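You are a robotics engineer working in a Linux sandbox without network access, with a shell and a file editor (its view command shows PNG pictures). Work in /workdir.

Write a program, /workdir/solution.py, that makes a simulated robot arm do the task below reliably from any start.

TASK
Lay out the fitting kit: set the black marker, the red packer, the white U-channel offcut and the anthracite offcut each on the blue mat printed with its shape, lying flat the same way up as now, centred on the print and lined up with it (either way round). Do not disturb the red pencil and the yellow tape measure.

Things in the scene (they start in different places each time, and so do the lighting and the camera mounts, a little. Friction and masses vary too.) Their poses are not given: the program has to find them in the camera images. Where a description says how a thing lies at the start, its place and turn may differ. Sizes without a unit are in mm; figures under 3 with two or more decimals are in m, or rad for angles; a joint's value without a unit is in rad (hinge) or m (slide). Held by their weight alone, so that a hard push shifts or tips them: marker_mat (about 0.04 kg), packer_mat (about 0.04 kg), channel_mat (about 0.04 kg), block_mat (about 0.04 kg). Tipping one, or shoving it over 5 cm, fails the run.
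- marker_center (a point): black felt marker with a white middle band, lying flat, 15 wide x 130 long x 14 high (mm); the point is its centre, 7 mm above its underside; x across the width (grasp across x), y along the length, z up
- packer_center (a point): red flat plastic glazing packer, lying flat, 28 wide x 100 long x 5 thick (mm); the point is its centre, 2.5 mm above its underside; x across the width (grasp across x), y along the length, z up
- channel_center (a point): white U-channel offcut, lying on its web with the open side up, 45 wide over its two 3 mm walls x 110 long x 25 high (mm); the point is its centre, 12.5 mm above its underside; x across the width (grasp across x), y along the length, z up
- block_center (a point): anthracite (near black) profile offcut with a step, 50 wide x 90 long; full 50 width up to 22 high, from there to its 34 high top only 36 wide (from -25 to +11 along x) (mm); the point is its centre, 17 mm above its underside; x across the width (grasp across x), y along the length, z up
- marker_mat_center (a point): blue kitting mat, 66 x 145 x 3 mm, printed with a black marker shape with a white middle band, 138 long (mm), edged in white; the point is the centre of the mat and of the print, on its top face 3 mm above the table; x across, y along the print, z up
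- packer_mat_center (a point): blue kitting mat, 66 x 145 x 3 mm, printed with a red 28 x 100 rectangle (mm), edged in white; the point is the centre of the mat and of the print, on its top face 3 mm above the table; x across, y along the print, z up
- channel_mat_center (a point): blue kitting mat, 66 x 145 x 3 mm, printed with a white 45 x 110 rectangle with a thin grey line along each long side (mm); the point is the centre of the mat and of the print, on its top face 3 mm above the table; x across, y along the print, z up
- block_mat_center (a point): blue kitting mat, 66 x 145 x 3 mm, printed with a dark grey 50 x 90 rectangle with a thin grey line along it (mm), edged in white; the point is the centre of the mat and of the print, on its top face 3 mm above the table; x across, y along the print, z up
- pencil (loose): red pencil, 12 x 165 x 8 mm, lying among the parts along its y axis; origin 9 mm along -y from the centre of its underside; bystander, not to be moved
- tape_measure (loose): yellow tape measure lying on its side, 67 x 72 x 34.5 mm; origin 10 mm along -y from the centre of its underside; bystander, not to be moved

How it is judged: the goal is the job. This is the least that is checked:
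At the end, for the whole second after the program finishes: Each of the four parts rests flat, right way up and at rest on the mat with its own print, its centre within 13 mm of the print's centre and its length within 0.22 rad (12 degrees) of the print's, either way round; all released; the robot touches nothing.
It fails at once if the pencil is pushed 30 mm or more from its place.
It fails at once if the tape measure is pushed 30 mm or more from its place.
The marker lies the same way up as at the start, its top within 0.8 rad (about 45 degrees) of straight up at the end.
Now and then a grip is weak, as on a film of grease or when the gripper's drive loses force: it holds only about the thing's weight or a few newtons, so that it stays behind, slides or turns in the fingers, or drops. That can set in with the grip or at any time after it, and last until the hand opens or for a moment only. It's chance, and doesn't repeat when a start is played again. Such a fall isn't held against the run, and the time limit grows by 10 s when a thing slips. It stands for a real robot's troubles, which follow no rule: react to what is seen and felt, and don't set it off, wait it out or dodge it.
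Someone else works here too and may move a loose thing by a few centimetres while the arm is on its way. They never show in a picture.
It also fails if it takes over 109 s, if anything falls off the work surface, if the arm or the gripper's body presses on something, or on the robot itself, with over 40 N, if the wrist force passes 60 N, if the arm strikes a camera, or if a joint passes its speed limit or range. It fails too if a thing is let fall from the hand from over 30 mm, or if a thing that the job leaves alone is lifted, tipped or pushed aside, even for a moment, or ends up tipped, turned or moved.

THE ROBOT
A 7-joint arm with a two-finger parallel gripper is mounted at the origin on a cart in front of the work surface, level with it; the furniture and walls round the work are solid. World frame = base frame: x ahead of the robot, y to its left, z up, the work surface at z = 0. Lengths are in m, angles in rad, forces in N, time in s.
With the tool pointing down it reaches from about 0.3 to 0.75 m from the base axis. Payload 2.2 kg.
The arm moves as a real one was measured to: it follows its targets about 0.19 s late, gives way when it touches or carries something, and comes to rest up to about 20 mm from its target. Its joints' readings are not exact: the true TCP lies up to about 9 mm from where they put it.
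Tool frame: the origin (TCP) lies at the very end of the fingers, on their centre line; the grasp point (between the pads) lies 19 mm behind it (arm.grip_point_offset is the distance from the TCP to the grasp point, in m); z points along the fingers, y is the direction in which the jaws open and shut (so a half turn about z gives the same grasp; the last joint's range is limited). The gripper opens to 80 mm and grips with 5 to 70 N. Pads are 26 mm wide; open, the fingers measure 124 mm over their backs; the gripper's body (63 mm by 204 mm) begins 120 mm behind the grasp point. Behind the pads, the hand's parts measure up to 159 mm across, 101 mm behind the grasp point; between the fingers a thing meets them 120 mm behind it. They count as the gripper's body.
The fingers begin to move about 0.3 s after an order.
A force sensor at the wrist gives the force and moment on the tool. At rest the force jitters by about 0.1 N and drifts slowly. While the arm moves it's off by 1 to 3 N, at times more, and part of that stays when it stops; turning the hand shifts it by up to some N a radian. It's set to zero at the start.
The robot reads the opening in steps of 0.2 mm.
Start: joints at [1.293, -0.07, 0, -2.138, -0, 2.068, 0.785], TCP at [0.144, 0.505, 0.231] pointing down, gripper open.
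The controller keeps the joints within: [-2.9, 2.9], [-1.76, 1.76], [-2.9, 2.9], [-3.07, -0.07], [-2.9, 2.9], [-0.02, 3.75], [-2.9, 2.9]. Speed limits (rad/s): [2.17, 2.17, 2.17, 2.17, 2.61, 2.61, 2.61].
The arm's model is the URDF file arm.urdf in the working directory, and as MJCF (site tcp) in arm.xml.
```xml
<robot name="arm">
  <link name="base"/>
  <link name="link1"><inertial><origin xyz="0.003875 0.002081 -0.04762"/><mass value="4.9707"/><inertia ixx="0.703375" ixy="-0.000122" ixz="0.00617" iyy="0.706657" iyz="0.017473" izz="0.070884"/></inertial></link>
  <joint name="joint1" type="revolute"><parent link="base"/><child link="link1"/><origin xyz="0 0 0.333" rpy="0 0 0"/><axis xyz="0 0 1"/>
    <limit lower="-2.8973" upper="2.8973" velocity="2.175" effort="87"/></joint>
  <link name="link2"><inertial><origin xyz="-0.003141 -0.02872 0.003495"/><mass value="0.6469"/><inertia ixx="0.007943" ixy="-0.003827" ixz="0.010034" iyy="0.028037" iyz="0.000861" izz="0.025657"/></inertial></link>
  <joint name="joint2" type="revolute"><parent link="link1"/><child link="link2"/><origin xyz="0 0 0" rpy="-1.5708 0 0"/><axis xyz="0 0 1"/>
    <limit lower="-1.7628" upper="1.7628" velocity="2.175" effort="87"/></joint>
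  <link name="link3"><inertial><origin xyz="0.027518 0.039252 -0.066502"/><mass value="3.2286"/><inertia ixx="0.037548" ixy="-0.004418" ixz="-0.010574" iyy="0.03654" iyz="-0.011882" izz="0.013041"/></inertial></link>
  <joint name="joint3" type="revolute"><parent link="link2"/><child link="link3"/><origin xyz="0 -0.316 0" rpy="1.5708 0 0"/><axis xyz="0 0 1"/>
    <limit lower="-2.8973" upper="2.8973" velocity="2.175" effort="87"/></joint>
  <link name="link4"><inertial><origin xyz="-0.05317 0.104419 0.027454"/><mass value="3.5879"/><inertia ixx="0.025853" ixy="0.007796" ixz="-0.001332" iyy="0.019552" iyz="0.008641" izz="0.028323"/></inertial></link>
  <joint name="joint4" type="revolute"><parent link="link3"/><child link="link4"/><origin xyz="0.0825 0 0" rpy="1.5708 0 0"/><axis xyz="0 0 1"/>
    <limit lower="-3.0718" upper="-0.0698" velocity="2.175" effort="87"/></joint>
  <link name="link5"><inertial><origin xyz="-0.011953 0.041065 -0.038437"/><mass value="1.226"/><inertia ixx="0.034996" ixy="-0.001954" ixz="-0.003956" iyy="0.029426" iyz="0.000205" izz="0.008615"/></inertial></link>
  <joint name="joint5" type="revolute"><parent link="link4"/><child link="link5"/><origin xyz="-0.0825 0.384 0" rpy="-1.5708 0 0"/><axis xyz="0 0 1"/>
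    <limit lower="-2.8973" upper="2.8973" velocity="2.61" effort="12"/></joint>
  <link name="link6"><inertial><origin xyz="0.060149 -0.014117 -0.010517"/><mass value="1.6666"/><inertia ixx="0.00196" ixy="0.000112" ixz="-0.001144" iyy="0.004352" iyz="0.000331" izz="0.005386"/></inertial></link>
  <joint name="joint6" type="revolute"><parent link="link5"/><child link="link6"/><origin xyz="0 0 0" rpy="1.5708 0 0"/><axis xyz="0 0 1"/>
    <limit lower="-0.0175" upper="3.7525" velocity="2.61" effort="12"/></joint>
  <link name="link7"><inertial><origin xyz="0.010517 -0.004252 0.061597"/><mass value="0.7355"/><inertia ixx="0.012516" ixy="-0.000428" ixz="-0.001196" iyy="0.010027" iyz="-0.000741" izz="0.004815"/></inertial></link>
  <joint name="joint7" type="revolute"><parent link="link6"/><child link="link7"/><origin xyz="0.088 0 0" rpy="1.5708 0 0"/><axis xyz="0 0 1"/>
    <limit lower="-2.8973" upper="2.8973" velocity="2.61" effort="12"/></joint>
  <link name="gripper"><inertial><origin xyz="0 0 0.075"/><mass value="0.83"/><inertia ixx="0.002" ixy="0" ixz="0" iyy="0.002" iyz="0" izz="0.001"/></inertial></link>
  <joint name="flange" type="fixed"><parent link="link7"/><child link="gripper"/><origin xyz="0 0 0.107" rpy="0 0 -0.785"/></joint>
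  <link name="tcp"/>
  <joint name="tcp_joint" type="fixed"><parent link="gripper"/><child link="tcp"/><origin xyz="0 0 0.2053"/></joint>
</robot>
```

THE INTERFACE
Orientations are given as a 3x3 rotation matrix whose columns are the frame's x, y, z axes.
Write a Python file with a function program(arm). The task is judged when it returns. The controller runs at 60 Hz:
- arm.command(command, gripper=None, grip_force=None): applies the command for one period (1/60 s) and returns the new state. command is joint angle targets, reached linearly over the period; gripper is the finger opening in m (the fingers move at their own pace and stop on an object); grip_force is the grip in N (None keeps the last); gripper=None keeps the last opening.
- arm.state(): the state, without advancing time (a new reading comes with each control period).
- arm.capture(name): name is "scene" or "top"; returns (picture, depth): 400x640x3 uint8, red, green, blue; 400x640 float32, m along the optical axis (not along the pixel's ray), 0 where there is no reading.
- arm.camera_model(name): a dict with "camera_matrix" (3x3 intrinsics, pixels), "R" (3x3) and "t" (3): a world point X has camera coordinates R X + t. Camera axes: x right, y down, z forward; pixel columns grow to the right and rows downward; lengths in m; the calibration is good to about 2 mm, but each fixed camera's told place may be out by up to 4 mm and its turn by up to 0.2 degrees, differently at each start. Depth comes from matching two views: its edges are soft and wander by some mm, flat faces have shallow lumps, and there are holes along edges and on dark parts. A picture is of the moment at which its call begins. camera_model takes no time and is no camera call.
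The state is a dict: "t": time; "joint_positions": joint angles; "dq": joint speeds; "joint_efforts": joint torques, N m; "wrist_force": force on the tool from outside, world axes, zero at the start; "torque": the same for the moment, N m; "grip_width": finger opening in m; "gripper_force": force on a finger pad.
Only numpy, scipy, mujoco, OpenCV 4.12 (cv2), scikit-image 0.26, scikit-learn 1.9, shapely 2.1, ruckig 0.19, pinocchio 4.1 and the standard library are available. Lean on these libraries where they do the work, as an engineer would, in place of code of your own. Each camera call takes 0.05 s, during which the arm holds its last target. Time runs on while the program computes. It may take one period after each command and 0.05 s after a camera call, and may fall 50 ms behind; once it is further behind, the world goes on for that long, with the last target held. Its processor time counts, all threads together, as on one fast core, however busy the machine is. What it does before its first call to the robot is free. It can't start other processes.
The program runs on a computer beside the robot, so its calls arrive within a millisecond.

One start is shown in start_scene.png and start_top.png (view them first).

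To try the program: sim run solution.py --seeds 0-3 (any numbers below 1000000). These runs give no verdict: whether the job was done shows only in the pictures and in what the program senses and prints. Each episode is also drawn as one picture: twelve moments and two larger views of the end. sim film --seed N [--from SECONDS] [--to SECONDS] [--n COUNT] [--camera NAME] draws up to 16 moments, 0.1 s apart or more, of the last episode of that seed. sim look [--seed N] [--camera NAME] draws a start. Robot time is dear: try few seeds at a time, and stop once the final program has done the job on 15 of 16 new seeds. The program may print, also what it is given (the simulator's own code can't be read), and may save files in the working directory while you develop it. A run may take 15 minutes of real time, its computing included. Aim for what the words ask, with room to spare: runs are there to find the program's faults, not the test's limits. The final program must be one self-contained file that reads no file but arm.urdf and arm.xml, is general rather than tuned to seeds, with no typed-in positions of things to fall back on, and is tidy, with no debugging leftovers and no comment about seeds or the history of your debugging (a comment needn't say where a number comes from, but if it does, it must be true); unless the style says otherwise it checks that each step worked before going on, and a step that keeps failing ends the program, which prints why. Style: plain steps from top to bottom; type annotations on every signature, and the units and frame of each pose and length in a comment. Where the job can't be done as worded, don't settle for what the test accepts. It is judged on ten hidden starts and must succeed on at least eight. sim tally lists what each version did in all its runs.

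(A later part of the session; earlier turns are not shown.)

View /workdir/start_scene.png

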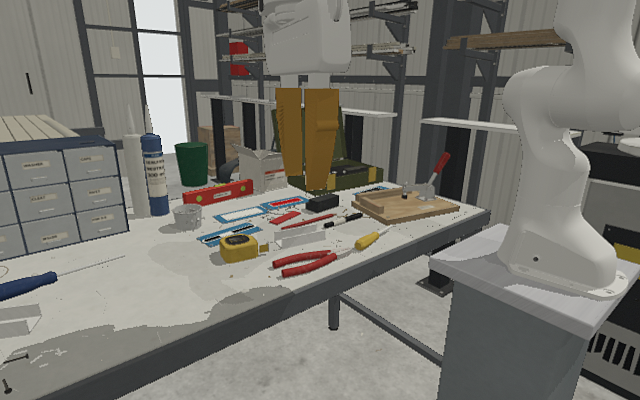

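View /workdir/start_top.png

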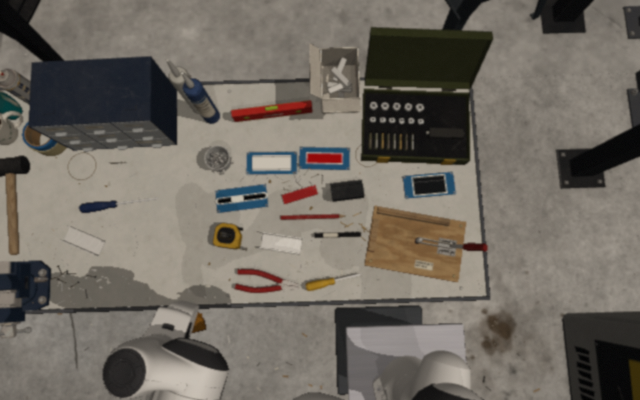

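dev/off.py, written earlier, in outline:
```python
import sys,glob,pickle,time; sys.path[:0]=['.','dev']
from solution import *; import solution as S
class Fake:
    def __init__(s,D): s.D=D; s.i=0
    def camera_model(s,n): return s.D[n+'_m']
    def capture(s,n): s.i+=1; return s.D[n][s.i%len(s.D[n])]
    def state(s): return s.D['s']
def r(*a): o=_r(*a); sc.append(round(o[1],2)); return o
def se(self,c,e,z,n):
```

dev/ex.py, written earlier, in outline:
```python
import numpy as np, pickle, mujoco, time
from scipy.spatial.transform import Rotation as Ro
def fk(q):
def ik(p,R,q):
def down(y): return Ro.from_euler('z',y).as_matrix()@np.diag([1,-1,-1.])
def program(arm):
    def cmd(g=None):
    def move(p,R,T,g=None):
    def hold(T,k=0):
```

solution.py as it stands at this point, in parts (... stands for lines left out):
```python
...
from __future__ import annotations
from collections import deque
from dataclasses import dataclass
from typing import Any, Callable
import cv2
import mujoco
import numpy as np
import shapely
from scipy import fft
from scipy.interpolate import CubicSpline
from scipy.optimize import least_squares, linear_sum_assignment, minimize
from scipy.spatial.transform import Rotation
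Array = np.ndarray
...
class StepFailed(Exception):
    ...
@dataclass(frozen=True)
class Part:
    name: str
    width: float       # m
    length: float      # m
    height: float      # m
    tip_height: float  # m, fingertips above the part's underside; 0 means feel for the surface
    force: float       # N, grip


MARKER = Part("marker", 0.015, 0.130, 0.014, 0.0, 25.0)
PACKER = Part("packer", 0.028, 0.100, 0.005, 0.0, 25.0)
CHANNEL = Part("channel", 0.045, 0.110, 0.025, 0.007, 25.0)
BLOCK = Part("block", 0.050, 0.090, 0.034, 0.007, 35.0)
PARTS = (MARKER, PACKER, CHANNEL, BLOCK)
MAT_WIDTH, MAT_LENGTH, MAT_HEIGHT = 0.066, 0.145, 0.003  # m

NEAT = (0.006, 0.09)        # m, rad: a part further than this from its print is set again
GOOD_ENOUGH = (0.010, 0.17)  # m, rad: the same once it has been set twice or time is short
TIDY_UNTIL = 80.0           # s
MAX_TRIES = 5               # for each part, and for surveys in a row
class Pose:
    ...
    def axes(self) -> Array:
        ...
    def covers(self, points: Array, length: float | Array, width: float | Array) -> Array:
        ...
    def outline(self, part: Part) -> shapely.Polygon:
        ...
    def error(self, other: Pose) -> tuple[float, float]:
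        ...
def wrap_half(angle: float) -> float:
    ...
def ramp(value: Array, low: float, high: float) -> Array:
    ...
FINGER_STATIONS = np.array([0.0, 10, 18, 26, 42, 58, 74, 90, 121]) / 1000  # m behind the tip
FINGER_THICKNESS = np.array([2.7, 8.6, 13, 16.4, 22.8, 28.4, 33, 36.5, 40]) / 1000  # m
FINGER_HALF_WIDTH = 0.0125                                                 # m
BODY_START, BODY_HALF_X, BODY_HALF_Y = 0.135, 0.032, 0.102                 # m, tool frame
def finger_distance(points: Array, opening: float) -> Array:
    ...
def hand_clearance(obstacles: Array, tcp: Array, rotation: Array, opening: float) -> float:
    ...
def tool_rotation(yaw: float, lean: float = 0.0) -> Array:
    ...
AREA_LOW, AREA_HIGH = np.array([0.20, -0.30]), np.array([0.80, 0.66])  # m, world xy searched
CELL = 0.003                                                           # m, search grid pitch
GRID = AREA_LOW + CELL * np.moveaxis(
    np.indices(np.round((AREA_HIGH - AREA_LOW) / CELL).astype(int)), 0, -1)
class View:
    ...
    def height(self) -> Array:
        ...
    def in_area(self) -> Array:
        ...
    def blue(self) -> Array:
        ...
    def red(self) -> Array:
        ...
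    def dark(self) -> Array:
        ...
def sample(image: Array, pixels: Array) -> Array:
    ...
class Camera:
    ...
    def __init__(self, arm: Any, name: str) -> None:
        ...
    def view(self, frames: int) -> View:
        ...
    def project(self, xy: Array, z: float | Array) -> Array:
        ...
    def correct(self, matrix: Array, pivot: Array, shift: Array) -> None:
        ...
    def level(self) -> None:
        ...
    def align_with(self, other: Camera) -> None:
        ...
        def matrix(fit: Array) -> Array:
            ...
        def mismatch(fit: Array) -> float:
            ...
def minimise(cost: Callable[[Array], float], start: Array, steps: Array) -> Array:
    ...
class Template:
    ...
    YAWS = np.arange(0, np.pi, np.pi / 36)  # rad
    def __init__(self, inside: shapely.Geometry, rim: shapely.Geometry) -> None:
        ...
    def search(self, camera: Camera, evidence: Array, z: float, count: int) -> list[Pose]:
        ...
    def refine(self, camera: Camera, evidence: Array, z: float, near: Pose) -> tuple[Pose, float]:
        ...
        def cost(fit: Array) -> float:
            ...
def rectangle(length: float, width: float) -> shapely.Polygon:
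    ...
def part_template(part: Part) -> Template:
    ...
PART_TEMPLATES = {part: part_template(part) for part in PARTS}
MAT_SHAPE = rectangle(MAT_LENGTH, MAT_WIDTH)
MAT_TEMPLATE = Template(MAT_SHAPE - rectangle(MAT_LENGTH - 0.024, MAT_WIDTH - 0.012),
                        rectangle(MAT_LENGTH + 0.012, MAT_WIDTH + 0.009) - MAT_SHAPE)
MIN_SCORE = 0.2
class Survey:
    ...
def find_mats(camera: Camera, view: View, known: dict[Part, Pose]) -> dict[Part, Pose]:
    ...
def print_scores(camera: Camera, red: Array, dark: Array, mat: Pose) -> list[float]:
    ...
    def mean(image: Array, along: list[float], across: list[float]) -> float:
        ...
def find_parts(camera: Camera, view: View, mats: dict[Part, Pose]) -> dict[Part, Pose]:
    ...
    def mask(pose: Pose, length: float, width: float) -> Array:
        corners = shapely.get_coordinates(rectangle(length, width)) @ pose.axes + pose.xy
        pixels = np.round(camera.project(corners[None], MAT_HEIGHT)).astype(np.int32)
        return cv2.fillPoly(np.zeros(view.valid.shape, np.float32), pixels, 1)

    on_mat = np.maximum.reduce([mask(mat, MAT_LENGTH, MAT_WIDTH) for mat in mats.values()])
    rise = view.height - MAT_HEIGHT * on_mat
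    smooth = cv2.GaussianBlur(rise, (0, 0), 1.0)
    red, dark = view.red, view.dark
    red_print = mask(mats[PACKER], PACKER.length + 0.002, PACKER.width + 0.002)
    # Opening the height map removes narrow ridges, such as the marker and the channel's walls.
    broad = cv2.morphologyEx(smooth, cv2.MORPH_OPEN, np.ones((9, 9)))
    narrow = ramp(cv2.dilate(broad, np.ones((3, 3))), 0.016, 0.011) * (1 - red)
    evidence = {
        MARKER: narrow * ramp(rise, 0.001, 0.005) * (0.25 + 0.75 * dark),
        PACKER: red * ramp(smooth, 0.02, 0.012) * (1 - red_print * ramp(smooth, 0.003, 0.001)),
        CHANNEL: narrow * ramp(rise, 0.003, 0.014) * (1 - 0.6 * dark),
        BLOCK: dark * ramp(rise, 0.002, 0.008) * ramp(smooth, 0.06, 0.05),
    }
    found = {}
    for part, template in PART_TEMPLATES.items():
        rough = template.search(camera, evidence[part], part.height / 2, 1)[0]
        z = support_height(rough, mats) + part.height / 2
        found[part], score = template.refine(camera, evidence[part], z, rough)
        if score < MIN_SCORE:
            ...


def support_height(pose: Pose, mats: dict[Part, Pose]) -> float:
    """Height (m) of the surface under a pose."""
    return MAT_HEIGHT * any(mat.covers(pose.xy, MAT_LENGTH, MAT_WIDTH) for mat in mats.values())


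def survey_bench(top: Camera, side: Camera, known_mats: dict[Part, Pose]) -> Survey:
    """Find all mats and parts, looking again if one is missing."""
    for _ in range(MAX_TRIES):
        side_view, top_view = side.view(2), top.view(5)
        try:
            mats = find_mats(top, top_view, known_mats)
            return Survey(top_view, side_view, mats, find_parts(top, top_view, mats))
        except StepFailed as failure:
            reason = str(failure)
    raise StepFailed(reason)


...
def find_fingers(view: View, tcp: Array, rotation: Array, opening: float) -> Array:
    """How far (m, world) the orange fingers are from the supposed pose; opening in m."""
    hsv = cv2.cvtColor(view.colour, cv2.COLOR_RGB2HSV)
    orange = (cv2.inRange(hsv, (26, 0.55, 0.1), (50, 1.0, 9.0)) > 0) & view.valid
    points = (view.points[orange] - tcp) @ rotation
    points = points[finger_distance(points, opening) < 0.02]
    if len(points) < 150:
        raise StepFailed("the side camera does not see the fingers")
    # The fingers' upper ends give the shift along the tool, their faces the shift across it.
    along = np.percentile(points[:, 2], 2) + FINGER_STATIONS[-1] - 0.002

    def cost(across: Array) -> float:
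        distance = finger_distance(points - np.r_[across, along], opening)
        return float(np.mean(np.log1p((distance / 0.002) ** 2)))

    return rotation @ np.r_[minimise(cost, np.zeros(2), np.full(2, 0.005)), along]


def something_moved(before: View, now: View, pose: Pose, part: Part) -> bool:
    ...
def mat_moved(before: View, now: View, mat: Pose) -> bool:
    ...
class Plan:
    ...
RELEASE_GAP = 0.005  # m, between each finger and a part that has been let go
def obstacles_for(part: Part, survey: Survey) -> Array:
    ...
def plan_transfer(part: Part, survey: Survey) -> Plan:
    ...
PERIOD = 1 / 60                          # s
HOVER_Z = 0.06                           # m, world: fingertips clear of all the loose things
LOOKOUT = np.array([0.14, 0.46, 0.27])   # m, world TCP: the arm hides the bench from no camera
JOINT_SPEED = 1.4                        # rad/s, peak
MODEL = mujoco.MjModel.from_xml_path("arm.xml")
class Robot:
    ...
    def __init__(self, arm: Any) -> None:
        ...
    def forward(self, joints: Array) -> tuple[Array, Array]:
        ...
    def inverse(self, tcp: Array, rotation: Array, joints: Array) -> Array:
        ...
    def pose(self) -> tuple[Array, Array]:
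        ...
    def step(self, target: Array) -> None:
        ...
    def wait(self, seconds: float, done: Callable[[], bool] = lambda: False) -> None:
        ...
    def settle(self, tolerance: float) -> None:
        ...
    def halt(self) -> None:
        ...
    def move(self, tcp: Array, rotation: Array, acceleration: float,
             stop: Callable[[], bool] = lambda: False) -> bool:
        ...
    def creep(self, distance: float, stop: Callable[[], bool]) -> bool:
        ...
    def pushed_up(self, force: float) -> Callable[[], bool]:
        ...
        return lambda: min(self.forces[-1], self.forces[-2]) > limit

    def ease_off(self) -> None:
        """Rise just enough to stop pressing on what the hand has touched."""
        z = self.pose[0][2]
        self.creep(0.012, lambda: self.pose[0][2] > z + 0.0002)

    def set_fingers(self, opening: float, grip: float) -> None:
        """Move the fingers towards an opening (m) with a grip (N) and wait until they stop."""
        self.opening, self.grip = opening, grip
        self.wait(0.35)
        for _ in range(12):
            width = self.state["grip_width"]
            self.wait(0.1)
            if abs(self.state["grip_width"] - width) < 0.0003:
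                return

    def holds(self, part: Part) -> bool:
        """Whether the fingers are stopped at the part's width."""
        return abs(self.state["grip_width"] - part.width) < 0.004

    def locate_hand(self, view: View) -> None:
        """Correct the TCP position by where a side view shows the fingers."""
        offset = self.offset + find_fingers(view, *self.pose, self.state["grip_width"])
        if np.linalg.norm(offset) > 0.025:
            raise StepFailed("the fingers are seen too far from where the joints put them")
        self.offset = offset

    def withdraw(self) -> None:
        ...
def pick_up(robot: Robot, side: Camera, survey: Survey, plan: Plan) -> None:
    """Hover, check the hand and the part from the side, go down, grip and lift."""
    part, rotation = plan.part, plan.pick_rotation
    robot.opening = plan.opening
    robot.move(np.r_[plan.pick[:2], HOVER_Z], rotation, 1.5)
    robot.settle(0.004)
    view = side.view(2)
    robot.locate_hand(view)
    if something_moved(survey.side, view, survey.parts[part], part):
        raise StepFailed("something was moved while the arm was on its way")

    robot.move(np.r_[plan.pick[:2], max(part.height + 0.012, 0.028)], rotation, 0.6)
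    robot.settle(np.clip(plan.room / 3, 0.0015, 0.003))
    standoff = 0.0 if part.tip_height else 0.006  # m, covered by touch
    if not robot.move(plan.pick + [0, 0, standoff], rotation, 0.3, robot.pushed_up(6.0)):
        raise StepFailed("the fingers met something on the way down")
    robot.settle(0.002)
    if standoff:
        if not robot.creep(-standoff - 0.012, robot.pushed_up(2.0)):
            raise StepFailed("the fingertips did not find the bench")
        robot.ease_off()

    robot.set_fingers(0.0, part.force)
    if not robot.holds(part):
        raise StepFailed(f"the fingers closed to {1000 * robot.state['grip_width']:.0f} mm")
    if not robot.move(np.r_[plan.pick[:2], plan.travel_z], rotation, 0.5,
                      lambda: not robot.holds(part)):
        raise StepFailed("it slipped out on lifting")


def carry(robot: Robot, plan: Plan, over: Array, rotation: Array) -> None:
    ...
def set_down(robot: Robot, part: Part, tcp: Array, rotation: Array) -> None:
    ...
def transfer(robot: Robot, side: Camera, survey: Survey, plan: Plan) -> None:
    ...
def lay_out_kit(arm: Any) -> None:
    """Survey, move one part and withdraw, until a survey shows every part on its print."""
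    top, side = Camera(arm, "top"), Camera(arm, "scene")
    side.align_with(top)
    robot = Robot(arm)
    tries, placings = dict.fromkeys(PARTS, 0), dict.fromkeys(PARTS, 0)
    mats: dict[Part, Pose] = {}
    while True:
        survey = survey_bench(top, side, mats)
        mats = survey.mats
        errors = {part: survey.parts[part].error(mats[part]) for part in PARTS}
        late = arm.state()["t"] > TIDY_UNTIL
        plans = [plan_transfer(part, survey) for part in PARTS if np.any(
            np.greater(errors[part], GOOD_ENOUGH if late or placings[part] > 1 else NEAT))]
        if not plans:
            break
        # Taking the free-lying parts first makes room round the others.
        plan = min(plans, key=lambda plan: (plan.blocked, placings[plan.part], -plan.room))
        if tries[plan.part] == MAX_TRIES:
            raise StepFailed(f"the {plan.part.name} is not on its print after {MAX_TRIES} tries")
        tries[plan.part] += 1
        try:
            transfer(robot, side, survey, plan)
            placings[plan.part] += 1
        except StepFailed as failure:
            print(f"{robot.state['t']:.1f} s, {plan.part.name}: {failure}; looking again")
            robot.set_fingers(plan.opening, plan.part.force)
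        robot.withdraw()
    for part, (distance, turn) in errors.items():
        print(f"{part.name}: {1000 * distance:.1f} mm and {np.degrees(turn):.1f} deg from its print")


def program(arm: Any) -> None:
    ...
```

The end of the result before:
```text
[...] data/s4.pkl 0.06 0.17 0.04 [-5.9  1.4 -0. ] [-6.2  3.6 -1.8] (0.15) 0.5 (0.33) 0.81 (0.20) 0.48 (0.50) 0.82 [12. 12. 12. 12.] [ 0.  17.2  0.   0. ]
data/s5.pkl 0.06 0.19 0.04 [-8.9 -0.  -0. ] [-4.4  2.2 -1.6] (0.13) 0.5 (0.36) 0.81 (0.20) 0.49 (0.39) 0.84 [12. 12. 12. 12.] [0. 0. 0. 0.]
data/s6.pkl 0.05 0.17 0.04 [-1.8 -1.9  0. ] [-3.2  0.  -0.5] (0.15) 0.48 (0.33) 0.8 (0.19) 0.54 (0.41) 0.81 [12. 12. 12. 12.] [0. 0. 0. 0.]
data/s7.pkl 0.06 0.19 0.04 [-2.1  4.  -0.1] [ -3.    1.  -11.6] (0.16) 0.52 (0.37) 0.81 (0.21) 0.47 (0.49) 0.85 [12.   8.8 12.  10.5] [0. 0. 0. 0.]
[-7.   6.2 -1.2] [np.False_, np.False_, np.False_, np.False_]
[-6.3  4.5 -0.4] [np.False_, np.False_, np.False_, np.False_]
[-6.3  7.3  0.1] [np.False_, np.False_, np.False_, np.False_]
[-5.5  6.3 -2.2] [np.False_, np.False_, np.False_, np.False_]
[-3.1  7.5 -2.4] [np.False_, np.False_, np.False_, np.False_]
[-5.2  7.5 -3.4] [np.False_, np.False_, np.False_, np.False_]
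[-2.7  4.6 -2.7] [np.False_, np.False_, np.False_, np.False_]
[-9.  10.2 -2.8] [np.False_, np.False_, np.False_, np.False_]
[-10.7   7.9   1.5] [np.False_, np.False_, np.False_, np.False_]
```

```bash
cd /workdir; cat > dev/d.py <<'E'
import sys; sys.path[:0]=['dev']
from off import *
T=[]
for f in sorted(glob.glob('data/s*.pkl')):
    a=Fake(pickle.load(open(f,'rb'))); side=Camera(a,'scene'); v=side.view(2); p,R=Robot(a).pose
    P=(v.points.reshape(-1,3)-p)@R; k=(finger_distance(P,.08)<.004)&(P[:,2]>-.11); hsv=cv2.cvtColor(v.colour,cv2.COLOR_RGB2HSV)
    print(f,np.percentile(hsv.reshape(-1,3)[k],[10,50,90],axis=0).T.ravel().round(2).tolist().__repr__()[:0],np.percentile(hsv.reshape(-1,3)[k]*[1,100,100],[10,50,90],axis=0).T.ravel())
    im=a.D['scene'][0][0][60:220,240:380,::-1]; m=cv2.inRange(hsv,(26,.55,.1),(50,1,9))[60:220,240:380]; T.append(np.hstack([im,cv2.merge([m]*3)]))
cv2.imwrite('pics/m.png',np.vstack([np.hstack(T[i:i+5]) for i in range(0,15,5)]))
E
python3 dev/d.py
```

View /workdir/pics/m.png

```text
data/s0.pkl  [36.  36.9 38.2 54.6 57.6 60.4 56.4 61.7 76.8]
data/s1.pkl  [37.4 37.9 38.4 64.  64.8 65.8 56.8 64.  66.1]
data/s13.pkl  [37.2 37.9 38.8 65.2 66.5 68.3 50.5 52.2 54.6]
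data/s17.pkl  [36.9 37.6 38.1 64.  64.8 66.  58.  67.9 70. ]
data/s18.pkl  [35.5 36.2 36.9 53.9 58.1 60.1 52.9 57.  58.3]
data/s2.pkl  [37.3 38.5 39.2 63.3 65.7 67.9 57.7 72.9 93.4]
data/s20.pkl  [37.3 38.  38.7 62.6 63.7 65.6 55.6 58.9 62.7]
data/s23.pkl  [ 35.4  37.4  38.3  51.8  59.4  61.2  67.7  91.9 101.5]
data/s25.pkl  [ 36.5  37.5 192.3   3.4  66.   68.6  49.1  66.5  75.1]
data/s3.pkl  [37.1 37.9 38.6 64.1 65.2 66.5 49.5 52.1 52.9]
data/s37.pkl  [35.3 36.6 37.5 49.  55.6 57.8 56.2 60.4 68.2]
data/s4.pkl  [35.7 36.6 37.2 56.3 59.6 61.  45.9 55.8 59.9]
data/s5.pkl  [36.6 37.3 38.1 65.5 66.6 68.  41.  45.  50.6]
data/s6.pkl  [35.9 36.8 37.4 55.9 59.3 61.2 55.6 63.8 66.9]
data/s7.pkl  [35.3 36.8 37.9 50.7 58.6 60.7 44.  47.8 48.7]
```

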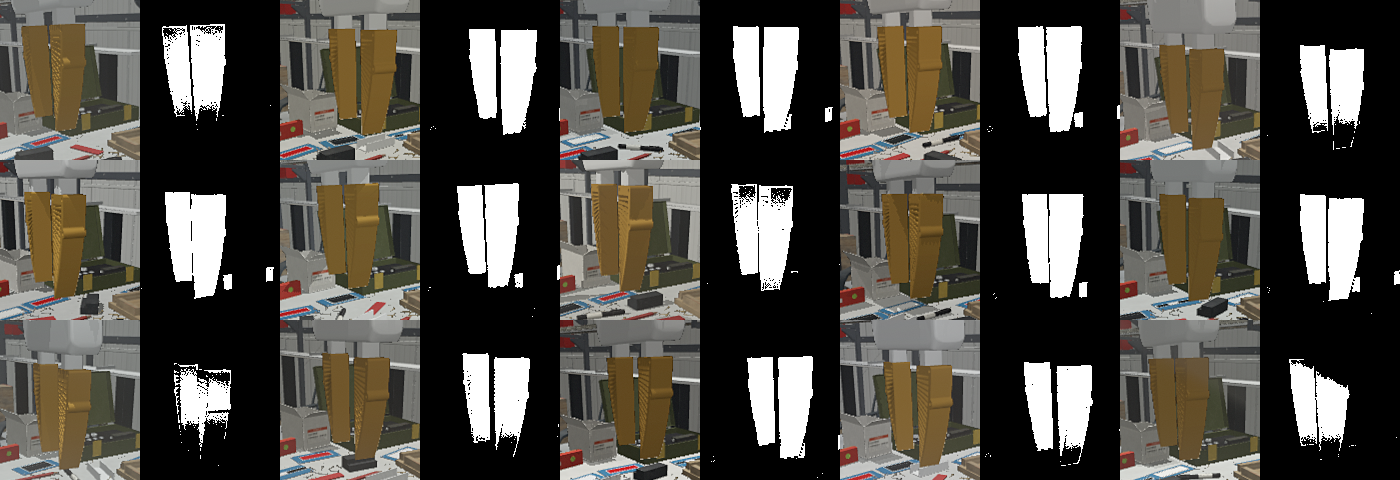

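```bash
cd /workdir; python3 - <<'E'
s=open('solution.py').read()
s=s.replace("(26, 0.55, 0.1)","(26, 0.3, 0.1)")
s=s.replace("    force: float       # N, grip\n","    force: float       # N, grip\n    min_score: float   # a template match below this is something else\n")
s=s.replace("0.014, 0.0, 25.0)","0.014, 0.0, 25.0, 0.25)").replace("0.005, 0.0, 25.0)","0.005, 0.0, 25.0, 0.45)").replace("0.007, 25.0)","0.007, 25.0, 0.25)").replace("0.007, 35.0)","0.007, 35.0, 0.58)")
s=s.replace("if score < MIN_SCORE","if score < part.min_score").replace("MIN_SCORE","MAT_MIN_SCORE")
open('solution.py','w').write(s)
E
cat > dev/hook.py <<'E'

import pickle as _pk, time as _tm
np.set_printoptions(precision=1,suppress=True,linewidth=200)
_L=[];_V=[];_A=[None]
def _t(): return '%5.1f'%_A[0].state()['t']
def _wrap(o,n,after):
    f=o[n] if isinstance(o,dict) else getattr(o,n)
    def g(*a):
        r=f(*a); after(r,*a); return r
    o.__setitem__(n,g) if isinstance(o,dict) else setattr(o,n,g)
def _pack(v): return (np.clip(v.colour*150,0,255).astype('u1'),v.points.astype('f2'),v.valid)
_wrap(Robot,'step',lambda r,s,t:_L.append((s.targets[1],s.integral,s.offset,s.opening,s.state)))
_wrap(Robot,'locate_hand',lambda r,s,v:(print(_t(),' offset',s.offset*1e3),_V.append(('side',s.state['t'],v))))
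_wrap(Robot,'creep',lambda r,s,d,st:d<0 and print(_t(),' touch',r,s.pose[0]*1e3))
_wrap(Robot,'set_fingers',lambda r,s,o,g:print(_t(),' fingers %.1f F %.1f'%(s.state['grip_width']*1e3,s.state['gripper_force']),s.pose[0]*1e3,s.state['wrist_force']))
_wrap(globals(),'survey_bench',lambda r,*a:(print(_t(),'survey',*[np.r_[r.mats[p].axes@(r.parts[p].xy-r.mats[p].xy)*1e3,np.degrees(wrap_half(r.parts[p].yaw-r.mats[p].yaw))] for p in PARTS]),_V.append(('survey',_A[0].state()['t'],r.side,r.top)),_A.append(a[:2])))
_tr=transfer
def transfer(r,s,sv,p):
    print(_t(),p.part.name,'room %.1f'%(p.room*1e3),p.pick*1e3,p.place*1e3,'lean %.0f'%np.degrees(np.arccos(min(1,-p.place_rotation[2,2])))); _tr(r,s,sv,p)
_pr=program
def program(arm):
    _A[0]=arm
    try: _pr(arm)
    finally:
        tag=int(abs(arm.camera_model('top')['t'][0])*1e7); print(_t(),'log',tag)
        _pk.dump(dict(L=_L,V=[v[:2]+tuple(map(_pack,v[2:])) for v in _V[-22:]][-15:],cams=[(c.to_world,c.origin) for c in _A[-1]]),open(f'/workdir/data/log{tag}.pkl','wb'))
E
cat > dev/run.sh <<'E'
cd /workdir; cat solution.py dev/hook.py > dev/dbg.py; sim run dev/dbg.py --seeds $1 > dev/out.txt
awk '/^seed [0-9]+:/{s=$2; sub(":","",s)} / log [0-9]+/{system("mv data/log"$NF".pkl data/run"s".pkl")}' dev/out.txt; cat dev/out.txt
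E
cat > dev/tr.py <<'E'
import sys; sys.path.insert(0,'dev')
from ex import *
np.set_printoptions(precision=1,suppress=True,linewidth=200)
L=pickle.load(open(f'data/run{sys.argv[1]}.pkl','rb'))['L']
for q,I,o,g,s in L[::int(sys.argv[4])]:
  if float(sys.argv[2])<s['t']<float(sys.argv[3]):
    a=fk(q)[0]+o; b=fk(s['joint_positions'])[0]+o
    print('%.2f'%s['t'],b*1e3,(b-a)*1e3,(I*1e3).round().astype(int),s['wrist_force'],'%.0f %.1f %.1f'%(g*1e3,s['grip_width']*1e3,s['gripper_force']))
E
time bash dev/run.sh 1; python3 dev/tr.py 1 0 16 6
```

```text
seed 1: ran (33.21 s, 0.88 s of it while the program computed)
  peaks (forces smoothed over 0.04 s; joint_speed as a share of its limit): {'wrist_N': 12.07, 'joint_speed': 0.58}
  printed:
      0.8 survey [319.3 235.3   0.6] [-29.5 225.2 -16.1] [-331.5  -24.6    4.9] [ 99.6 126.5   5.3]
      0.8 marker room 12.0 [335.8 302.6   0. ] [547.8 -32.7   3. ] lean 0
      2.5  offset [-5.5  5.7 -0.2]
    4.2 s, marker: the fingers met something on the way down; looking again
      4.7  fingers 39.1 F 2.9 [336.8 303.3   2.4] [-0.9 -0.8  5.7]
      7.0 survey [319.3 235.5   0.6] [-29.5 225.3 -16. ] [-331.   -24.     4.1] [ 99.6 126.3   5. ]
      7.0 marker room 12.0 [335.7 302.6   0. ] [547.8 -32.7   3. ] lean 0
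      8.8  offset [-5.1  5.5 -0.5]
    10.5 s, marker: the fingers met something on the way down; looking again
     11.0  fingers 39.1 F 3.4 [336.  303.1   2. ] [-0.7 -0.6  6.9]
     13.3 survey [319.4 235.7   0.4] [-29.6 225.3 -16. ] [-331.9  -24.8    4.3] [ 99.6 126.2   5.3]
     13.3 marker room 12.0 [335.5 302.7   0. ] [547.8 -32.7   3. ] lean 0
     14.9  offset [-5.1  5.7 -0.2]
    16.6 s, marker: the fingers met something on the way down; looking again
     17.1  fingers 39.1 F 3.6 [336.4 303.4   2.3] [-1.5 -1.   7.3]
     19.4 survey [318.9 235.5   0.2] [-29.6 225.4 -16.1] [-331.8  -24.6    4.4] [ 99.6 126.3   5.3]
     19.4 marker room 12.0 [335.6 302.2   0. ] [547.8 -32.7   3. ] lean 0
     21.1  offset [-5.   6.  -0.2]
    22.8 s, marker: the fingers met something on the way down; looking again
     23.2  fingers 39.1 F 3.5 [336.4 303.1   2.2] [-1.5 -0.7  7.3]
     25.6 survey [319.  235.9   0.6] [-29.6 225.3 -16. ] [-332.1  -24.7    4.5] [ 99.7 126.2   4.9]
     25.6 marker room 12.0 [335.2 302.3   0. ] [547.8 -32.7   3. ] lean 0
     27.2  offset [-5.3  5.7 -0.1]
    28.9 s, marker: the fingers met something on the way down; looking again
     29.4  fingers 39.1 F 3.6 [336.1 303.1   2.4] [-1.5 -0.8  7.3]
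     31.7 survey [319.1 235.6   0.4] [-29.5 225.2 -16.1] [-331.6  -24.3    4.6] [ 99.7 126.5   5.3]
    Stopped: the marker is not on its print after 5 tries
     31.7 log 1963143
seed 1 drawn, picture: /workdir/pics/film_17_1.png
1 run
0.86 [143.9 504.7 229. ] [0. 0. 0.] [0 0 0 0 0 0 0] [-0.1 -0.   0. ] 39 80.4 0.0
0.96 [143.9 504.7 229. ] [-0.4  0.4  0.3] [0 0 0 0 0 0 0] [0.1 0.1 0.1] 39 80.4 0.0
1.06 [144.4 503.1 227.2] [-4.5  3.7  2.6] [-4 -3  0 -6  0  5 -5] [-2.1  0.5  2.1] 39 80.4 0.0
1.16 [154.4 493.6 216.7] [-7.2  7.5  3.2] [-11 -10   0 -12   0  11 -12] [-4.9  1.6  0.4] 39 80.1 0.0
1.26 [183.6 472.1 193.9] [ 0.8  8.3 -0.8] [-17 -16   0 -18   0  17 -18] [-1.2  4.1  0.5] 39 72.8 0.0
1.36 [220.  435.6 165.7] [ 9.2  1.4 -4.3] [-23 -23   2 -25  -1  21 -23] [2.7 0.7 1. ] 39 63.1 0.0
1.46 [249.5 393.2 138.3] [ 6.9 -7.6 -3.9] [-25 -28   8 -31  -1  23 -21] [ 2.   1.6 -1.8] 39 53.2 0.0
1.56 [276.4 356.2 112.7] [  2.4 -11.6  -1.9] [-28 -23  14 -27  -2  29 -23] [-1.  -0.4 -0.2] 39 43.2 0.0
1.66 [305.7 327.2  89.9] [  4.6 -12.   -0.8] [-27 -17  20 -21  -3  28 -23] [-0.4  0.9 -1.6] 39 39.5 0.0
1.76 [328.7 306.9  70.4] [  7.8 -11.4  -2.8] [-21 -10  23 -15  -3  22 -17] [ 1.3 -2.  -0.7] 39 39.1 0.0
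1.86 [335.5 297.4  56.3] [ 3.5 -9.1 -7. ] [-15  -9  25  -8  -3  15 -10] [ 1.6 -1.1  0.3] 39 39.1 0.0
1.96 [334.8 300.3  53.4] [-0.9 -2.4 -6.8] [ -8 -16  24  -5  -3   9  -4] [-0.3 -0.5 -1.3] 39 39.1 0.0
2.06 [335.7 306.9  59. ] [-0.1  4.3 -1. ] [ -2 -22  17  -7  -3   3   2] [-0.6  1.1  0.4] 39 39.1 0.0
2.16 [337.  308.9  63.2] [1.2 6.4 3.2] [  2 -24  11 -10  -3  -3   8] [0.3 1.1 0.8] 39 39.1 0.0
2.26 [336.6 305.2  61.6] [0.7 2.7 1.6] [  6 -21   5 -12  -3  -9  13] [1.3 0.9 0.2] 39 39.1 0.0
2.36 [334.8 301.8  59.4] [-1.  -0.8 -0.6] [  9 -19   0  -8  -3 -14  17] [ 0.1 -0.5 -0.3] 39 39.1 0.0
2.56 [327.9 308.9  59.2] [-2.4  0.7 -0.6] [ 11 -16  -4  -3  -3 -19  19] [-0.   0.7 -0.3] 39 39.1 0.0
2.66 [328.1 308.6  59.1] [-2.7  0.9  2.1] [ 10 -12  -8   3  -3 -22  18] [-0.   0.5  0.8] 39 39.1 0.0
2.76 [328.6 305.2  55.8] [-3.6 -1.1  6.8] [  7  -5  -9   7  -3 -16  14] [-0.4  0.1  3.1] 39 39.1 0.0
2.86 [330.2 301.6  44. ] [-3.8 -2.9  5.2] [ 1  1 -5  9 -3 -9  8] [0.4 0.2 0. ] 39 39.1 0.0
2.96 [336.8 302.8  28.2] [ 1.5 -0.3 -2.6] [-4  6 -1 11 -3 -5  1] [-0.9 -0.5 -0.9] 39 39.1 0.0
3.06 [338.8 302.8  19.4] [ 3.   0.2 -8.6] [ -6   0   4  11  -3 -11  -2] [ 0.3 -0.6 -2.6] 39 39.1 0.0
3.16 [338.8 304.7  23.1] [ 3.   2.1 -4.9] [ -8  -6   7   7  -3 -18  -1] [ 1.2  0.1 -0.3] 39 39.1 0.0
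3.26 [336.2 304.2  28.6] [0.4 1.6 0.6] [ -9 -12   8   1  -3 -19  -1] [0.5 0.9 0.6] 39 39.1 0.0
3.36 [334.4 302.3  28.5] [-1.4 -0.3  0.5] [-11 -13   8  -5  -3 -12   0] [-0.8  0.3 -0.4] 39 39.1 0.0
3.46 [333.4 300.6  27.4] [-2.4 -1.9 -0.6] [-11 -13   8  -8  -3  -6   1] [-0.3 -0.3 -0.1] 39 39.1 0.0
3.56 [334.9 301.7  27.9] [-0.9 -0.9 -0.1] [-11 -13   8  -9  -3   1   1] [ 0.1  0.2 -0.2] 39 39.1 0.0
3.66 [335.5 302.2  28.1] [-0.3 -0.4  0.1] [-11 -13   7 -11  -3   5   2] [ 0.1  0.  -0.3] 39 39.1 0.0
3.76 [335.5 302.2  28.1] [-0.3 -0.4  0.5] [-11 -13   7 -12  -3   9   3] [ 0.2  0.1 -0.4] 39 39.1 0.0
3.86 [335.4 302.1  27.8] [-0.5 -0.5  2.9] [-10 -10   7 -13  -3  16   3] [0.2 0.5 0.2] 39 39.1 0.0
3.96 [334.9 301.7  23.8] [-0.9 -0.9  4.1] [-10  -3   7 -12  -3  22   4] [-0.5  0.3 -0.2] 39 39.1 0.0
4.06 [334.5 301.4  14.3] [-1.3 -1.2  0.9] [-10   3   7  -7  -3  26   5] [0.3 0.4 0.2] 39 39.1 0.0
4.16 [334.8 301.6   4.7] [-1.  -0.9 -3.8] [-9  6  7 -1 -3 21  5] [ 0.3  0.  -0.4] 39 39.1 0.0
4.26 [335.9 302.6   2.7] [0.5 0.5 0.7] [-9  3  7  3 -3 17  6] [-1.9 -2.5  2.2] 39 39.1 1.3
4.36 [337.9 304.3   4.3] [2.5 2.2 2.3] [-9  4  7  1 -3 18  6] [0.3 0.2 0.7] 39 39.1 0.0
4.46 [336.6 303.1   2.4] [1.1 1.  0.4] [-9  4  7 -3 -3 19  6] [0.6 0.5 3.7] 39 39.1 2.6
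4.56 [336.8 303.3   2.4] [1.4 1.2 0.3] [-9  3  7 -6 -3 19  6] [-1.  -0.7  5.8] 39 39.1 2.9
4.66 [336.8 303.3   2.4] [1.4 1.2 0.3] [-9  1  7 -9 -3 19  6] [-0.8 -0.8  5.6] 39 39.1 2.9
4.76 [336.8 303.3   2.4] [1.4 1.2 0.2] [ -9  -1   7 -12  -3  18   6] [-0.6 -0.6  5.9] 39 39.1 3.0
4.86 [336.9 303.4   2.5] [ 1.5  1.3 -2.7] [ -9  -5   7 -15  -3  15   6] [-0.8 -0.4  4.1] 39 39.1 2.2
4.96 [337.8 304.2   5.3] [ 2.5  2.2 -9.6] [ -9 -12   7 -19  -3   8   6] [-0.5 -0.5 -1.7] 39 39.1 0.0
5.06 [337.1 303.5  17.9] [  1.7   1.5 -11.8] [ -9 -18   7 -23  -3   2   6] [-1.2  0.4 -2.1] 39 39.1 0.0
5.16 [333.2 300.1  41.4] [-2.1 -1.9 -3.5] [ -9 -24   7 -27  -3  -4   6] [-0.3 -1.6  0.6] 39 39.1 0.0
5.26 [332.1 299.2  62.5] [-3.1 -2.7  6.8] [ -9 -24   7 -28  -3   1   6] [-0.2  1.1  0.7] 39 39.1 0.0
5.36 [332.1 299.2  67.4] [-3.2 -2.8  7.6] [ -9 -18   7 -23  -3   7   6] [ 0.3 -0.2  1.5] 39 39.1 0.0
5.46 [331.2 298.4  61. ] [-3.9 -3.7  0.8] [ -9 -11   7 -16  -3  14   6] [ 0.1 -0.1 -0.2] 39 39.1 0.0
5.56 [332.4 300.6  57.2] [ 2.2 -5.4 -8.1] [ -5 -11   6 -10  -3   9   6] [ 1.4 -2.1 -2.5] 39 39.1 0.0
5.66 [328.3 314.4  67.3] [ 12.5  -3.3 -13.5] [  1 -18   6  -7  -3   3   7] [ 5.2 -3.2 -3.7] 39 39.1 0.0
5.76 [298.3 340.1  96.5] [  7.2   2.4 -11. ] [  8 -24   4 -12  -3  -4  12] [ 2.4  1.6 -3.6] 39 39.1 0.0
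5.86 [249.8 366.2 140.6] [-8.6  2.1 -2. ] [ 14 -30   1 -19  -3  -9  17] [0.4 1.2 0.5] 39 39.1 0.0
5.96 [207.1 390.9 186.3] [-15.6  -2.2   5.2] [ 17 -30  -6 -15  -4  -4  11] [-3.8 -0.5 -1.3] 39 39.1 0.0
6.06 [175.8 418.3 226.9] [-13.4  -1.9   9.8] [ 16 -24 -12  -8  -4  -9   5] [-0.4 -1.7  3.9] 39 39.1 0.0
6.16 [150.6 441.  258.2] [-12.2  -0.5  12.8] [ 13 -17 -18  -2  -4 -16  -2] [-0.1  2.1  1.6] 39 39.1 0.0
6.26 [136.9 456.1 273.8] [-9.7  1.4 11. ] [  6 -11 -21   3  -4 -11  -8] [-1.9  2.6  3.6] 39 39.1 0.0
6.36 [137.7 463.3 274.1] [-2.8  3.7  4.6] [  0  -6 -22  -3  -4  -5 -14] [-0.5  2.6  0.7] 39 39.1 0.0
6.46 [142.7 459.5 269.1] [ 2.7 -0.5 -0.9] [ -6 -11 -18  -9  -4   0 -16] [ 0.7  0.6 -1.1] 39 39.1 0.0
6.56 [146.  456.5 267. ] [ 6.  -3.5 -3. ] [ -7 -17 -11 -13  -4   5 -12] [ 1.7 -0.2 -0.6] 39 39.1 0.0
7.15 [137.4 461.2 273.4] [-2.8  1.3  3.6] [ -6 -15 -15 -16  -4   8  -7] [-0.6  1.2  0.7] 39 39.1 0.0
7.25 [142.8 456.4 269.6] [-1.1 -0.5  3.7] [ -8 -12 -19 -21  -4  14  -2] [-1.4  0.7  1. ] 39 39.1 0.0
7.35 [157.3 447.1 257.2] [ 2.1 -0.6  3.5] [-14 -13 -13 -27  -4  20   5] [-3.1  0.4  2.8] 39 39.1 0.0
7.45 [179.8 433.5 232.7] [4.3 2.1 0.8] [-20 -19  -7 -33  -4  27  11] [0.5 2.2 4.2] 39 39.1 0.0
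7.55 [206.9 408.3 199.4] [ 3.8 -0.9 -2.8] [-27 -24   0 -40  -4  32  16] [-2.2 -0.1  0.5] 39 39.1 0.0
7.65 [238.6 373.8 164.7] [ 3.5 -9.7 -3.2] [-33 -20   6 -38  -4  34  18] [-1.3 -1.9  0.7] 39 39.1 0.0
7.75 [271.5 342.  130.9] [  4.1 -15.5  -2.3] [-34 -13  13 -32  -4  36  19] [-0.7 -4.4  2.1] 39 39.1 0.0
7.85 [300.8 321.5  99.2] [  4.8 -13.   -3.3] [-28  -7  18 -26  -4  31  16] [-0.9  0.1 -0.9] 39 39.1 0.0
7.95 [320.9 308.2  71.3] [ 3.2 -8.9 -8. ] [-21  -1  20 -19  -4  25  13] [ 3.   0.2 -0.3] 39 39.1 0.0
8.05 [331.7 298.8  53.5] [  1.2  -8.  -12. ] [-15  -5  20 -13  -4  18   9] [ 0.1  0.3 -3.6] 39 39.1 0.0
8.15 [337.3 298.   50.9] [ 2.  -4.9 -9.5] [ -9 -11  19 -10  -4  12   6] [ 1.1 -1.8 -0.9] 39 39.1 0.0
8.25 [337.9 305.1  57.4] [ 2.2  2.5 -2.6] [ -2 -18  16 -14  -4   6   4] [-0.8  0.4  0.1] 39 39.1 0.0
8.35 [335.  309.7  61.6] [-0.6  7.1  1.6] [  1 -22  10 -18  -4  -1   3] [-0.7  1.6  1.3] 39 39.1 0.0
8.45 [332.3 305.   59.2] [-3.4  2.3 -0.8] [  0 -21   4 -17  -4  -7   1] [ 0.3  0.4 -0.6] 39 39.1 0.0
8.55 [333.4 300.4  57.9] [-2.3 -2.2 -2.1] [ -2 -19   1 -11  -4 -12   0] [0.5 0.1 0.2] 39 39.1 0.0
8.65 [334.8 300.9  58.7] [-0.9 -1.8 -1.3] [ -2 -18   3  -4  -4 -17  -2] [-0.1  0.1 -0.1] 39 39.1 0.0
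8.85 [335.7 302.8  59.5] [-0.4  0.2 -0.2] [ -3 -16   4   1  -4 -23  -3] [ 0.3  0.1 -0. ] 39 39.1 0.0
8.95 [335.6 302.6  59.4] [-0.5  0.1  0.2] [ -3 -15   3   4  -4 -27  -5] [-0.1  0.3 -0. ] 39 39.1 0.0
9.05 [335.3 302.4  58.9] [-0.7 -0.1  4.5] [ -3  -9   3   7  -4 -26  -6] [0.7 0.2 0.8] 39 39.1 0.0
9.15 [332.6 300.1  52.4] [-3.3 -2.5  7.7] [ -3  -3   3   8  -4 -19  -8] [-0.1  0.1  2.5] 39 39.1 0.0
9.25 [332.6 300.1  36.9] [-3.1 -2.5  2.3] [ -3   3   2   8  -4 -13  -9] [0.6 0.  0.8] 39 39.1 0.0
9.35 [336.5 303.4  22. ] [ 0.8  0.8 -6.9] [ -3   4   2   9  -4 -12 -10] [-0.2 -0.5 -1.8] 39 39.1 0.0
9.45 [337.6 304.4  19.2] [ 1.9  1.8 -8.8] [ -3  -3   1   8  -4 -19 -11] [ 0.   0.8 -1.5] 39 39.1 0.0
9.55 [337.3 304.1  25.7] [ 1.6  1.5 -2.3] [ -2  -9   1   2  -4 -25 -12] [1.2 1.4 1.1] 39 39.1 0.0
9.65 [334.8 302.   29.3] [-0.8 -0.6  1.3] [ -2 -13   0  -4  -4 -19 -13] [0.8 0.3 1.4] 39 39.1 0.0
9.75 [332.5 300.   27.6] [-3.1 -2.6 -0.4] [ -2 -12   0  -8  -4 -13 -13] [-0.4 -0.1  0.1] 39 39.1 0.0
9.85 [333.4 300.8  27.6] [-2.2 -1.8 -0.4] [ -1 -11  -1  -8  -4  -7 -13] [ 0.  -0.1  0.6] 39 39.1 0.0
9.95 [334.5 301.8  28. ] [-1.1 -0.9  0. ] [ -1 -10  -1  -9  -4  -1 -14] [-0.1  0.2  0. ] 39 39.1 0.0
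10.05 [334.5 301.8  28. ] [-1.1 -0.9  0.3] [ -1  -9  -1  -9  -4   4 -14] [-0.   0.3  0. ] 39 39.1 0.0
10.15 [334.5 301.8  27.8] [-1.1 -0.9  2.3] [  0  -6  -2  -9  -4  11 -14] [0.1 0.  0.7] 39 39.1 0.0
10.25 [334.8 302.   24.6] [-0.9 -0.6  4. ] [  0   1  -2  -9  -4  17 -14] [0.5 0.2 1.7] 39 39.1 0.0
10.35 [334.6 301.8  15.6] [-1.1 -0.8  1.2] [  0   7  -3  -6  -4  23 -14] [ 0.5 -0.6  0.8] 39 39.1 0.0
10.45 [334.5 301.7   5.2] [-1.2 -0.9 -3.9] [  1  10  -3  -1  -4  20 -14] [0.1 0.2 0.5] 39 39.1 0.0
10.55 [335.2 302.3   2.2] [0.5 0.5 0.7] [  1   6  -4   3  -4  15 -14] [-3.3 -3.5  5. ] 39 39.1 3.0
10.65 [336.8 303.8   3.9] [2.2 1.9 2.3] [  1   8  -4   0  -4  16 -14] [ 0.1 -0.1  0.2] 39 39.1 0.0
10.75 [335.9 303.    1.8] [1.2 1.1 0.3] [  1   8  -4  -2  -4  17 -14] [-0.3 -0.1  9.8] 39 39.1 5.3
10.85 [336.  303.1   2. ] [1.4 1.2 0.5] [  1   7  -4  -5  -4  17 -14] [-1.1 -0.7  6.7] 39 39.1 3.4
10.95 [336.  303.1   2. ] [1.4 1.2 0.5] [  1   6  -4  -7  -4  16 -14] [-0.7 -0.6  6.9] 39 39.1 3.4
11.05 [336. 303.   2.] [1.3 1.1 0.4] [  1   5  -4 -10  -4  15 -14] [-0.6 -0.4  7. ] 39 39.1 3.5
11.15 [336.  303.1   2.1] [ 1.4  1.2 -2.4] [  1   1  -4 -12  -4  12 -14] [-0.5 -0.5  5.7] 39 39.1 3.1
11.25 [336.6 303.6   4.2] [ 2.   1.7 -9.6] [  1  -5  -4 -16  -4   5 -13] [ 0.7  0.4 -1.1] 39 39.1 0.0
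11.35 [335.5 302.6  15.3] [  0.9   0.7 -12.8] [  1 -12  -4 -19  -4  -1 -13] [ 0.7  1.7 -2.2] 39 39.1 0.0
11.45 [332.6 300.1  38.2] [-2.  -1.7 -5.1] [  1 -18  -4 -23  -4  -8 -13] [ 0.5 -0.6 -0.6] 39 39.1 0.0
11.55 [331.6 299.1  60.1] [-3.  -2.7  5.4] [  1 -20  -4 -25  -4  -3 -13] [-0.3 -0.7  3.7] 39 39.1 0.0
11.65 [331.6 299.2  66.5] [-3.  -2.6  7. ] [  1 -13  -4 -21  -4   3 -13] [-0.1 -0.6  2.3] 39 39.1 0.0
11.75 [329.9 297.7  60.9] [-4.6 -4.2  0.9] [  1  -7  -4 -15  -4  10 -13] [ 0.1 -0.2  0.3] 39 39.1 0.0
11.85 [331.3 299.6  56.5] [ 0.3 -5.1 -7.3] [  4  -6  -4  -9  -3   8 -13] [ 0.3 -1.2 -1.3] 39 39.1 0.0
11.95 [329.3 311.4  64.2] [ 10.9  -3.5 -13.2] [ 10 -12  -4  -5  -3   2  -9] [ 4.8 -3.2 -1.7] 39 39.1 0.0
12.05 [304.3 335.6  89.8] [  9.    1.9 -12.5] [ 17 -19  -4 -10  -3  -5  -2] [ 6.5 -0.6 -3.6] 39 39.1 0.0
12.15 [257.4 361.4 132.1] [-6.4  2.1 -4.3] [ 23 -25  -4 -16  -3 -11   4] [ 1.   2.1 -2.1] 39 39.1 0.0
12.25 [212.5 386.5 178.3] [-15.9  -1.6   3.7] [ 24 -27  -9 -14  -3  -6   1] [-2.6  2.   1.1] 39 39.1 0.0
12.35 [179.3 414.3 220.3] [-14.9  -1.6   8.8] [ 20 -21 -15  -8  -3  -9  -5] [ 0.4 -0.5 -0.1] 39 39.1 0.0
12.45 [154.  438.  253.5] [-12.4  -0.5  12.1] [ 15 -14 -22  -1  -3 -16 -12] [-0.8  1.5  3.2] 39 39.1 0.0
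12.55 [139.2 453.3 271.9] [-9.4  0.2 11.1] [  8  -8 -24   4  -2 -13 -18] [-1.   1.8  4.3] 39 39.1 0.0
12.65 [138.1 462.8 274.2] [-2.8  3.6  5.3] [  2  -3 -23  -1  -2  -7 -23] [-0.2  2.   2. ] 39 39.1 0.0
12.75 [141.7 460.5 269.4] [ 1.7  0.5 -0.6] [ -4  -7 -19  -7  -2  -1 -22] [-0.4 -0.3  0.5] 39 39.1 0.0
12.85 [145.  457.  266.8] [ 5.  -3.  -3.2] [ -7 -14 -13 -12  -2   4 -18] [ 1.4 -0.  -0.6] 39 39.1 0.0
13.40 [138.5 461.  273.4] [-1.6  1.1  3.4] [ -6 -14 -14 -15  -2   8 -14] [0.3 0.3 0.2] 39 39.1 0.0
13.50 [141.3 457.7 270.4] [-1.4 -0.1  3.4] [ -8 -11 -16 -20  -2  13  -9] [-2.   1.3  1.2] 39 39.1 0.0
13.60 [152.7 449.4 259.5] [-0.  -0.3  3.2] [-14 -12 -11 -26  -1  19  -3] [-1.8 -0.1  1.5] 39 39.1 0.0
13.70 [174.8 437.1 237.3] [3.3 2.4 1.1] [-20 -18  -5 -33  -1  26   3] [-1.1  1.1 -0.3] 39 39.1 0.0
13.80 [202.9 413.4 205.2] [ 4.9  0.1 -2.5] [-27 -24   1 -39  -1  32  10] [ 0.2 -0.7 -0.3] 39 39.1 0.0
13.90 [233.6 379.5 170.4] [ 4.  -8.4 -3.4] [-33 -22   8 -40  -1  35  16] [ 1.7 -0.7  0.4] 39 39.1 0.0
14.00 [265.4 347.1 136.5] [  3.3 -14.7  -2.4] [-35 -16  14 -34  -1  37  20] [ 0.  -2.5 -0.1] 39 39.1 0.0
14.10 [295.8 324.4 104.4] [  4.2 -13.7  -2.9] [-30  -9  19 -28  -1  33  23] [ 1.  -1.2  0.5] 39 39.1 0.0
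14.20 [318.7 309.5  75.7] [  4.2 -10.1  -6.8] [-24  -3  22 -21  -1  26  23] [ 2.4 -1.2  1.4] 39 39.1 0.0
14.30 [330.9 299.1  55.6] [  2.1  -8.9 -11.6] [-17  -5  22 -15  -1  20  23] [ 1.6 -1.1 -2.2] 39 39.1 0.0
14.40 [336.6 297.3  50.4] [  1.9  -5.9 -10.4] [-11 -11  22 -11  -1  13  22] [ 1.3 -1.  -1.7] 39 39.1 0.0
14.50 [337.7 304.1  56.2] [ 2.2  1.4 -3.8] [ -4 -17  20 -14  -1   7  21] [-0.2  1.3 -1.5] 39 39.1 0.0
14.60 [335.5 309.6  61.5] [0.  6.9 1.5] [  1 -23  14 -17  -1   1  21] [0.3 2.  1. ] 39 39.1 0.0
14.70 [332.6 305.9  59.9] [-2.9  3.3 -0.1] [  1 -22   7 -17  -1  -6  18] [ 0.3  0.4 -0.3] 39 39.1 0.0
14.80 [332.9 300.9  58. ] [-2.6 -1.8 -2. ] [  1 -20   3 -12  -1 -10  15] [ 0.4 -0.9 -0.8] 39 39.1 0.0
15.00 [334.7 302.6  59.8] [-0.8 -0.2 -0.5] [  1 -18   3  -6  -1 -15  11] [ 0.4 -0.2  0.4] 39 39.1 0.0
15.10 [334.9 303.1  60.1] [-0.6  0.3  1.3] [  1 -15   2  -2  -1 -19   7] [-0.1 -0.8 -0.1] 39 39.1 0.0
15.20 [334.  302.3  58.1] [-1.5 -0.5  6.1] [  1  -9   0   0  -1 -15   4] [ 0.1 -0.   0.6] 39 39.1 0.0
15.30 [331.1 299.8  47.6] [-4.4 -3.   6.2] [ 1 -2 -1  1 -1 -8  0] [-0.6  0.7  0.5] 39 39.1 0.0
15.40 [333.2 301.7  30.6] [-2.3 -1.  -1.6] [ 1  4 -2  4 -1 -2 -3] [ 0.4 -0.5 -0.2] 39 39.1 0.0
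15.50 [336.  304.1  19.2] [ 0.5  1.4 -9.1] [ 1  0 -3  8 -1 -7 -7] [ 0.6  0.1 -2.7] 39 39.1 0.0
15.60 [337.9 305.8  21.6] [ 2.4  3.2 -6.4] [  1  -6  -4   6  -1 -14 -10] [-0.   0.2 -0.9] 39 39.1 0.0
15.70 [336.6 304.7  28.3] [1.2 2.  0.3] [  1 -13  -6   0  -1 -17 -13] [-0.2 -0.5  0.1] 39 39.1 0.0
15.80 [334.2 302.4  29.2] [-1.3 -0.3  1.2] [  1 -14  -7  -6  -1 -11 -15] [ 0.2  0.2 -0.1] 39 39.1 0.0
15.90 [332.5 300.4  27.5] [-3.  -2.3 -0.5] [  1 -12  -8  -8  -1  -4 -16] [-0.4 -0.4 -0.8] 39 39.1 0.0

real	0m38.162s
user	0m0.029s
sys	0m0.011s
```

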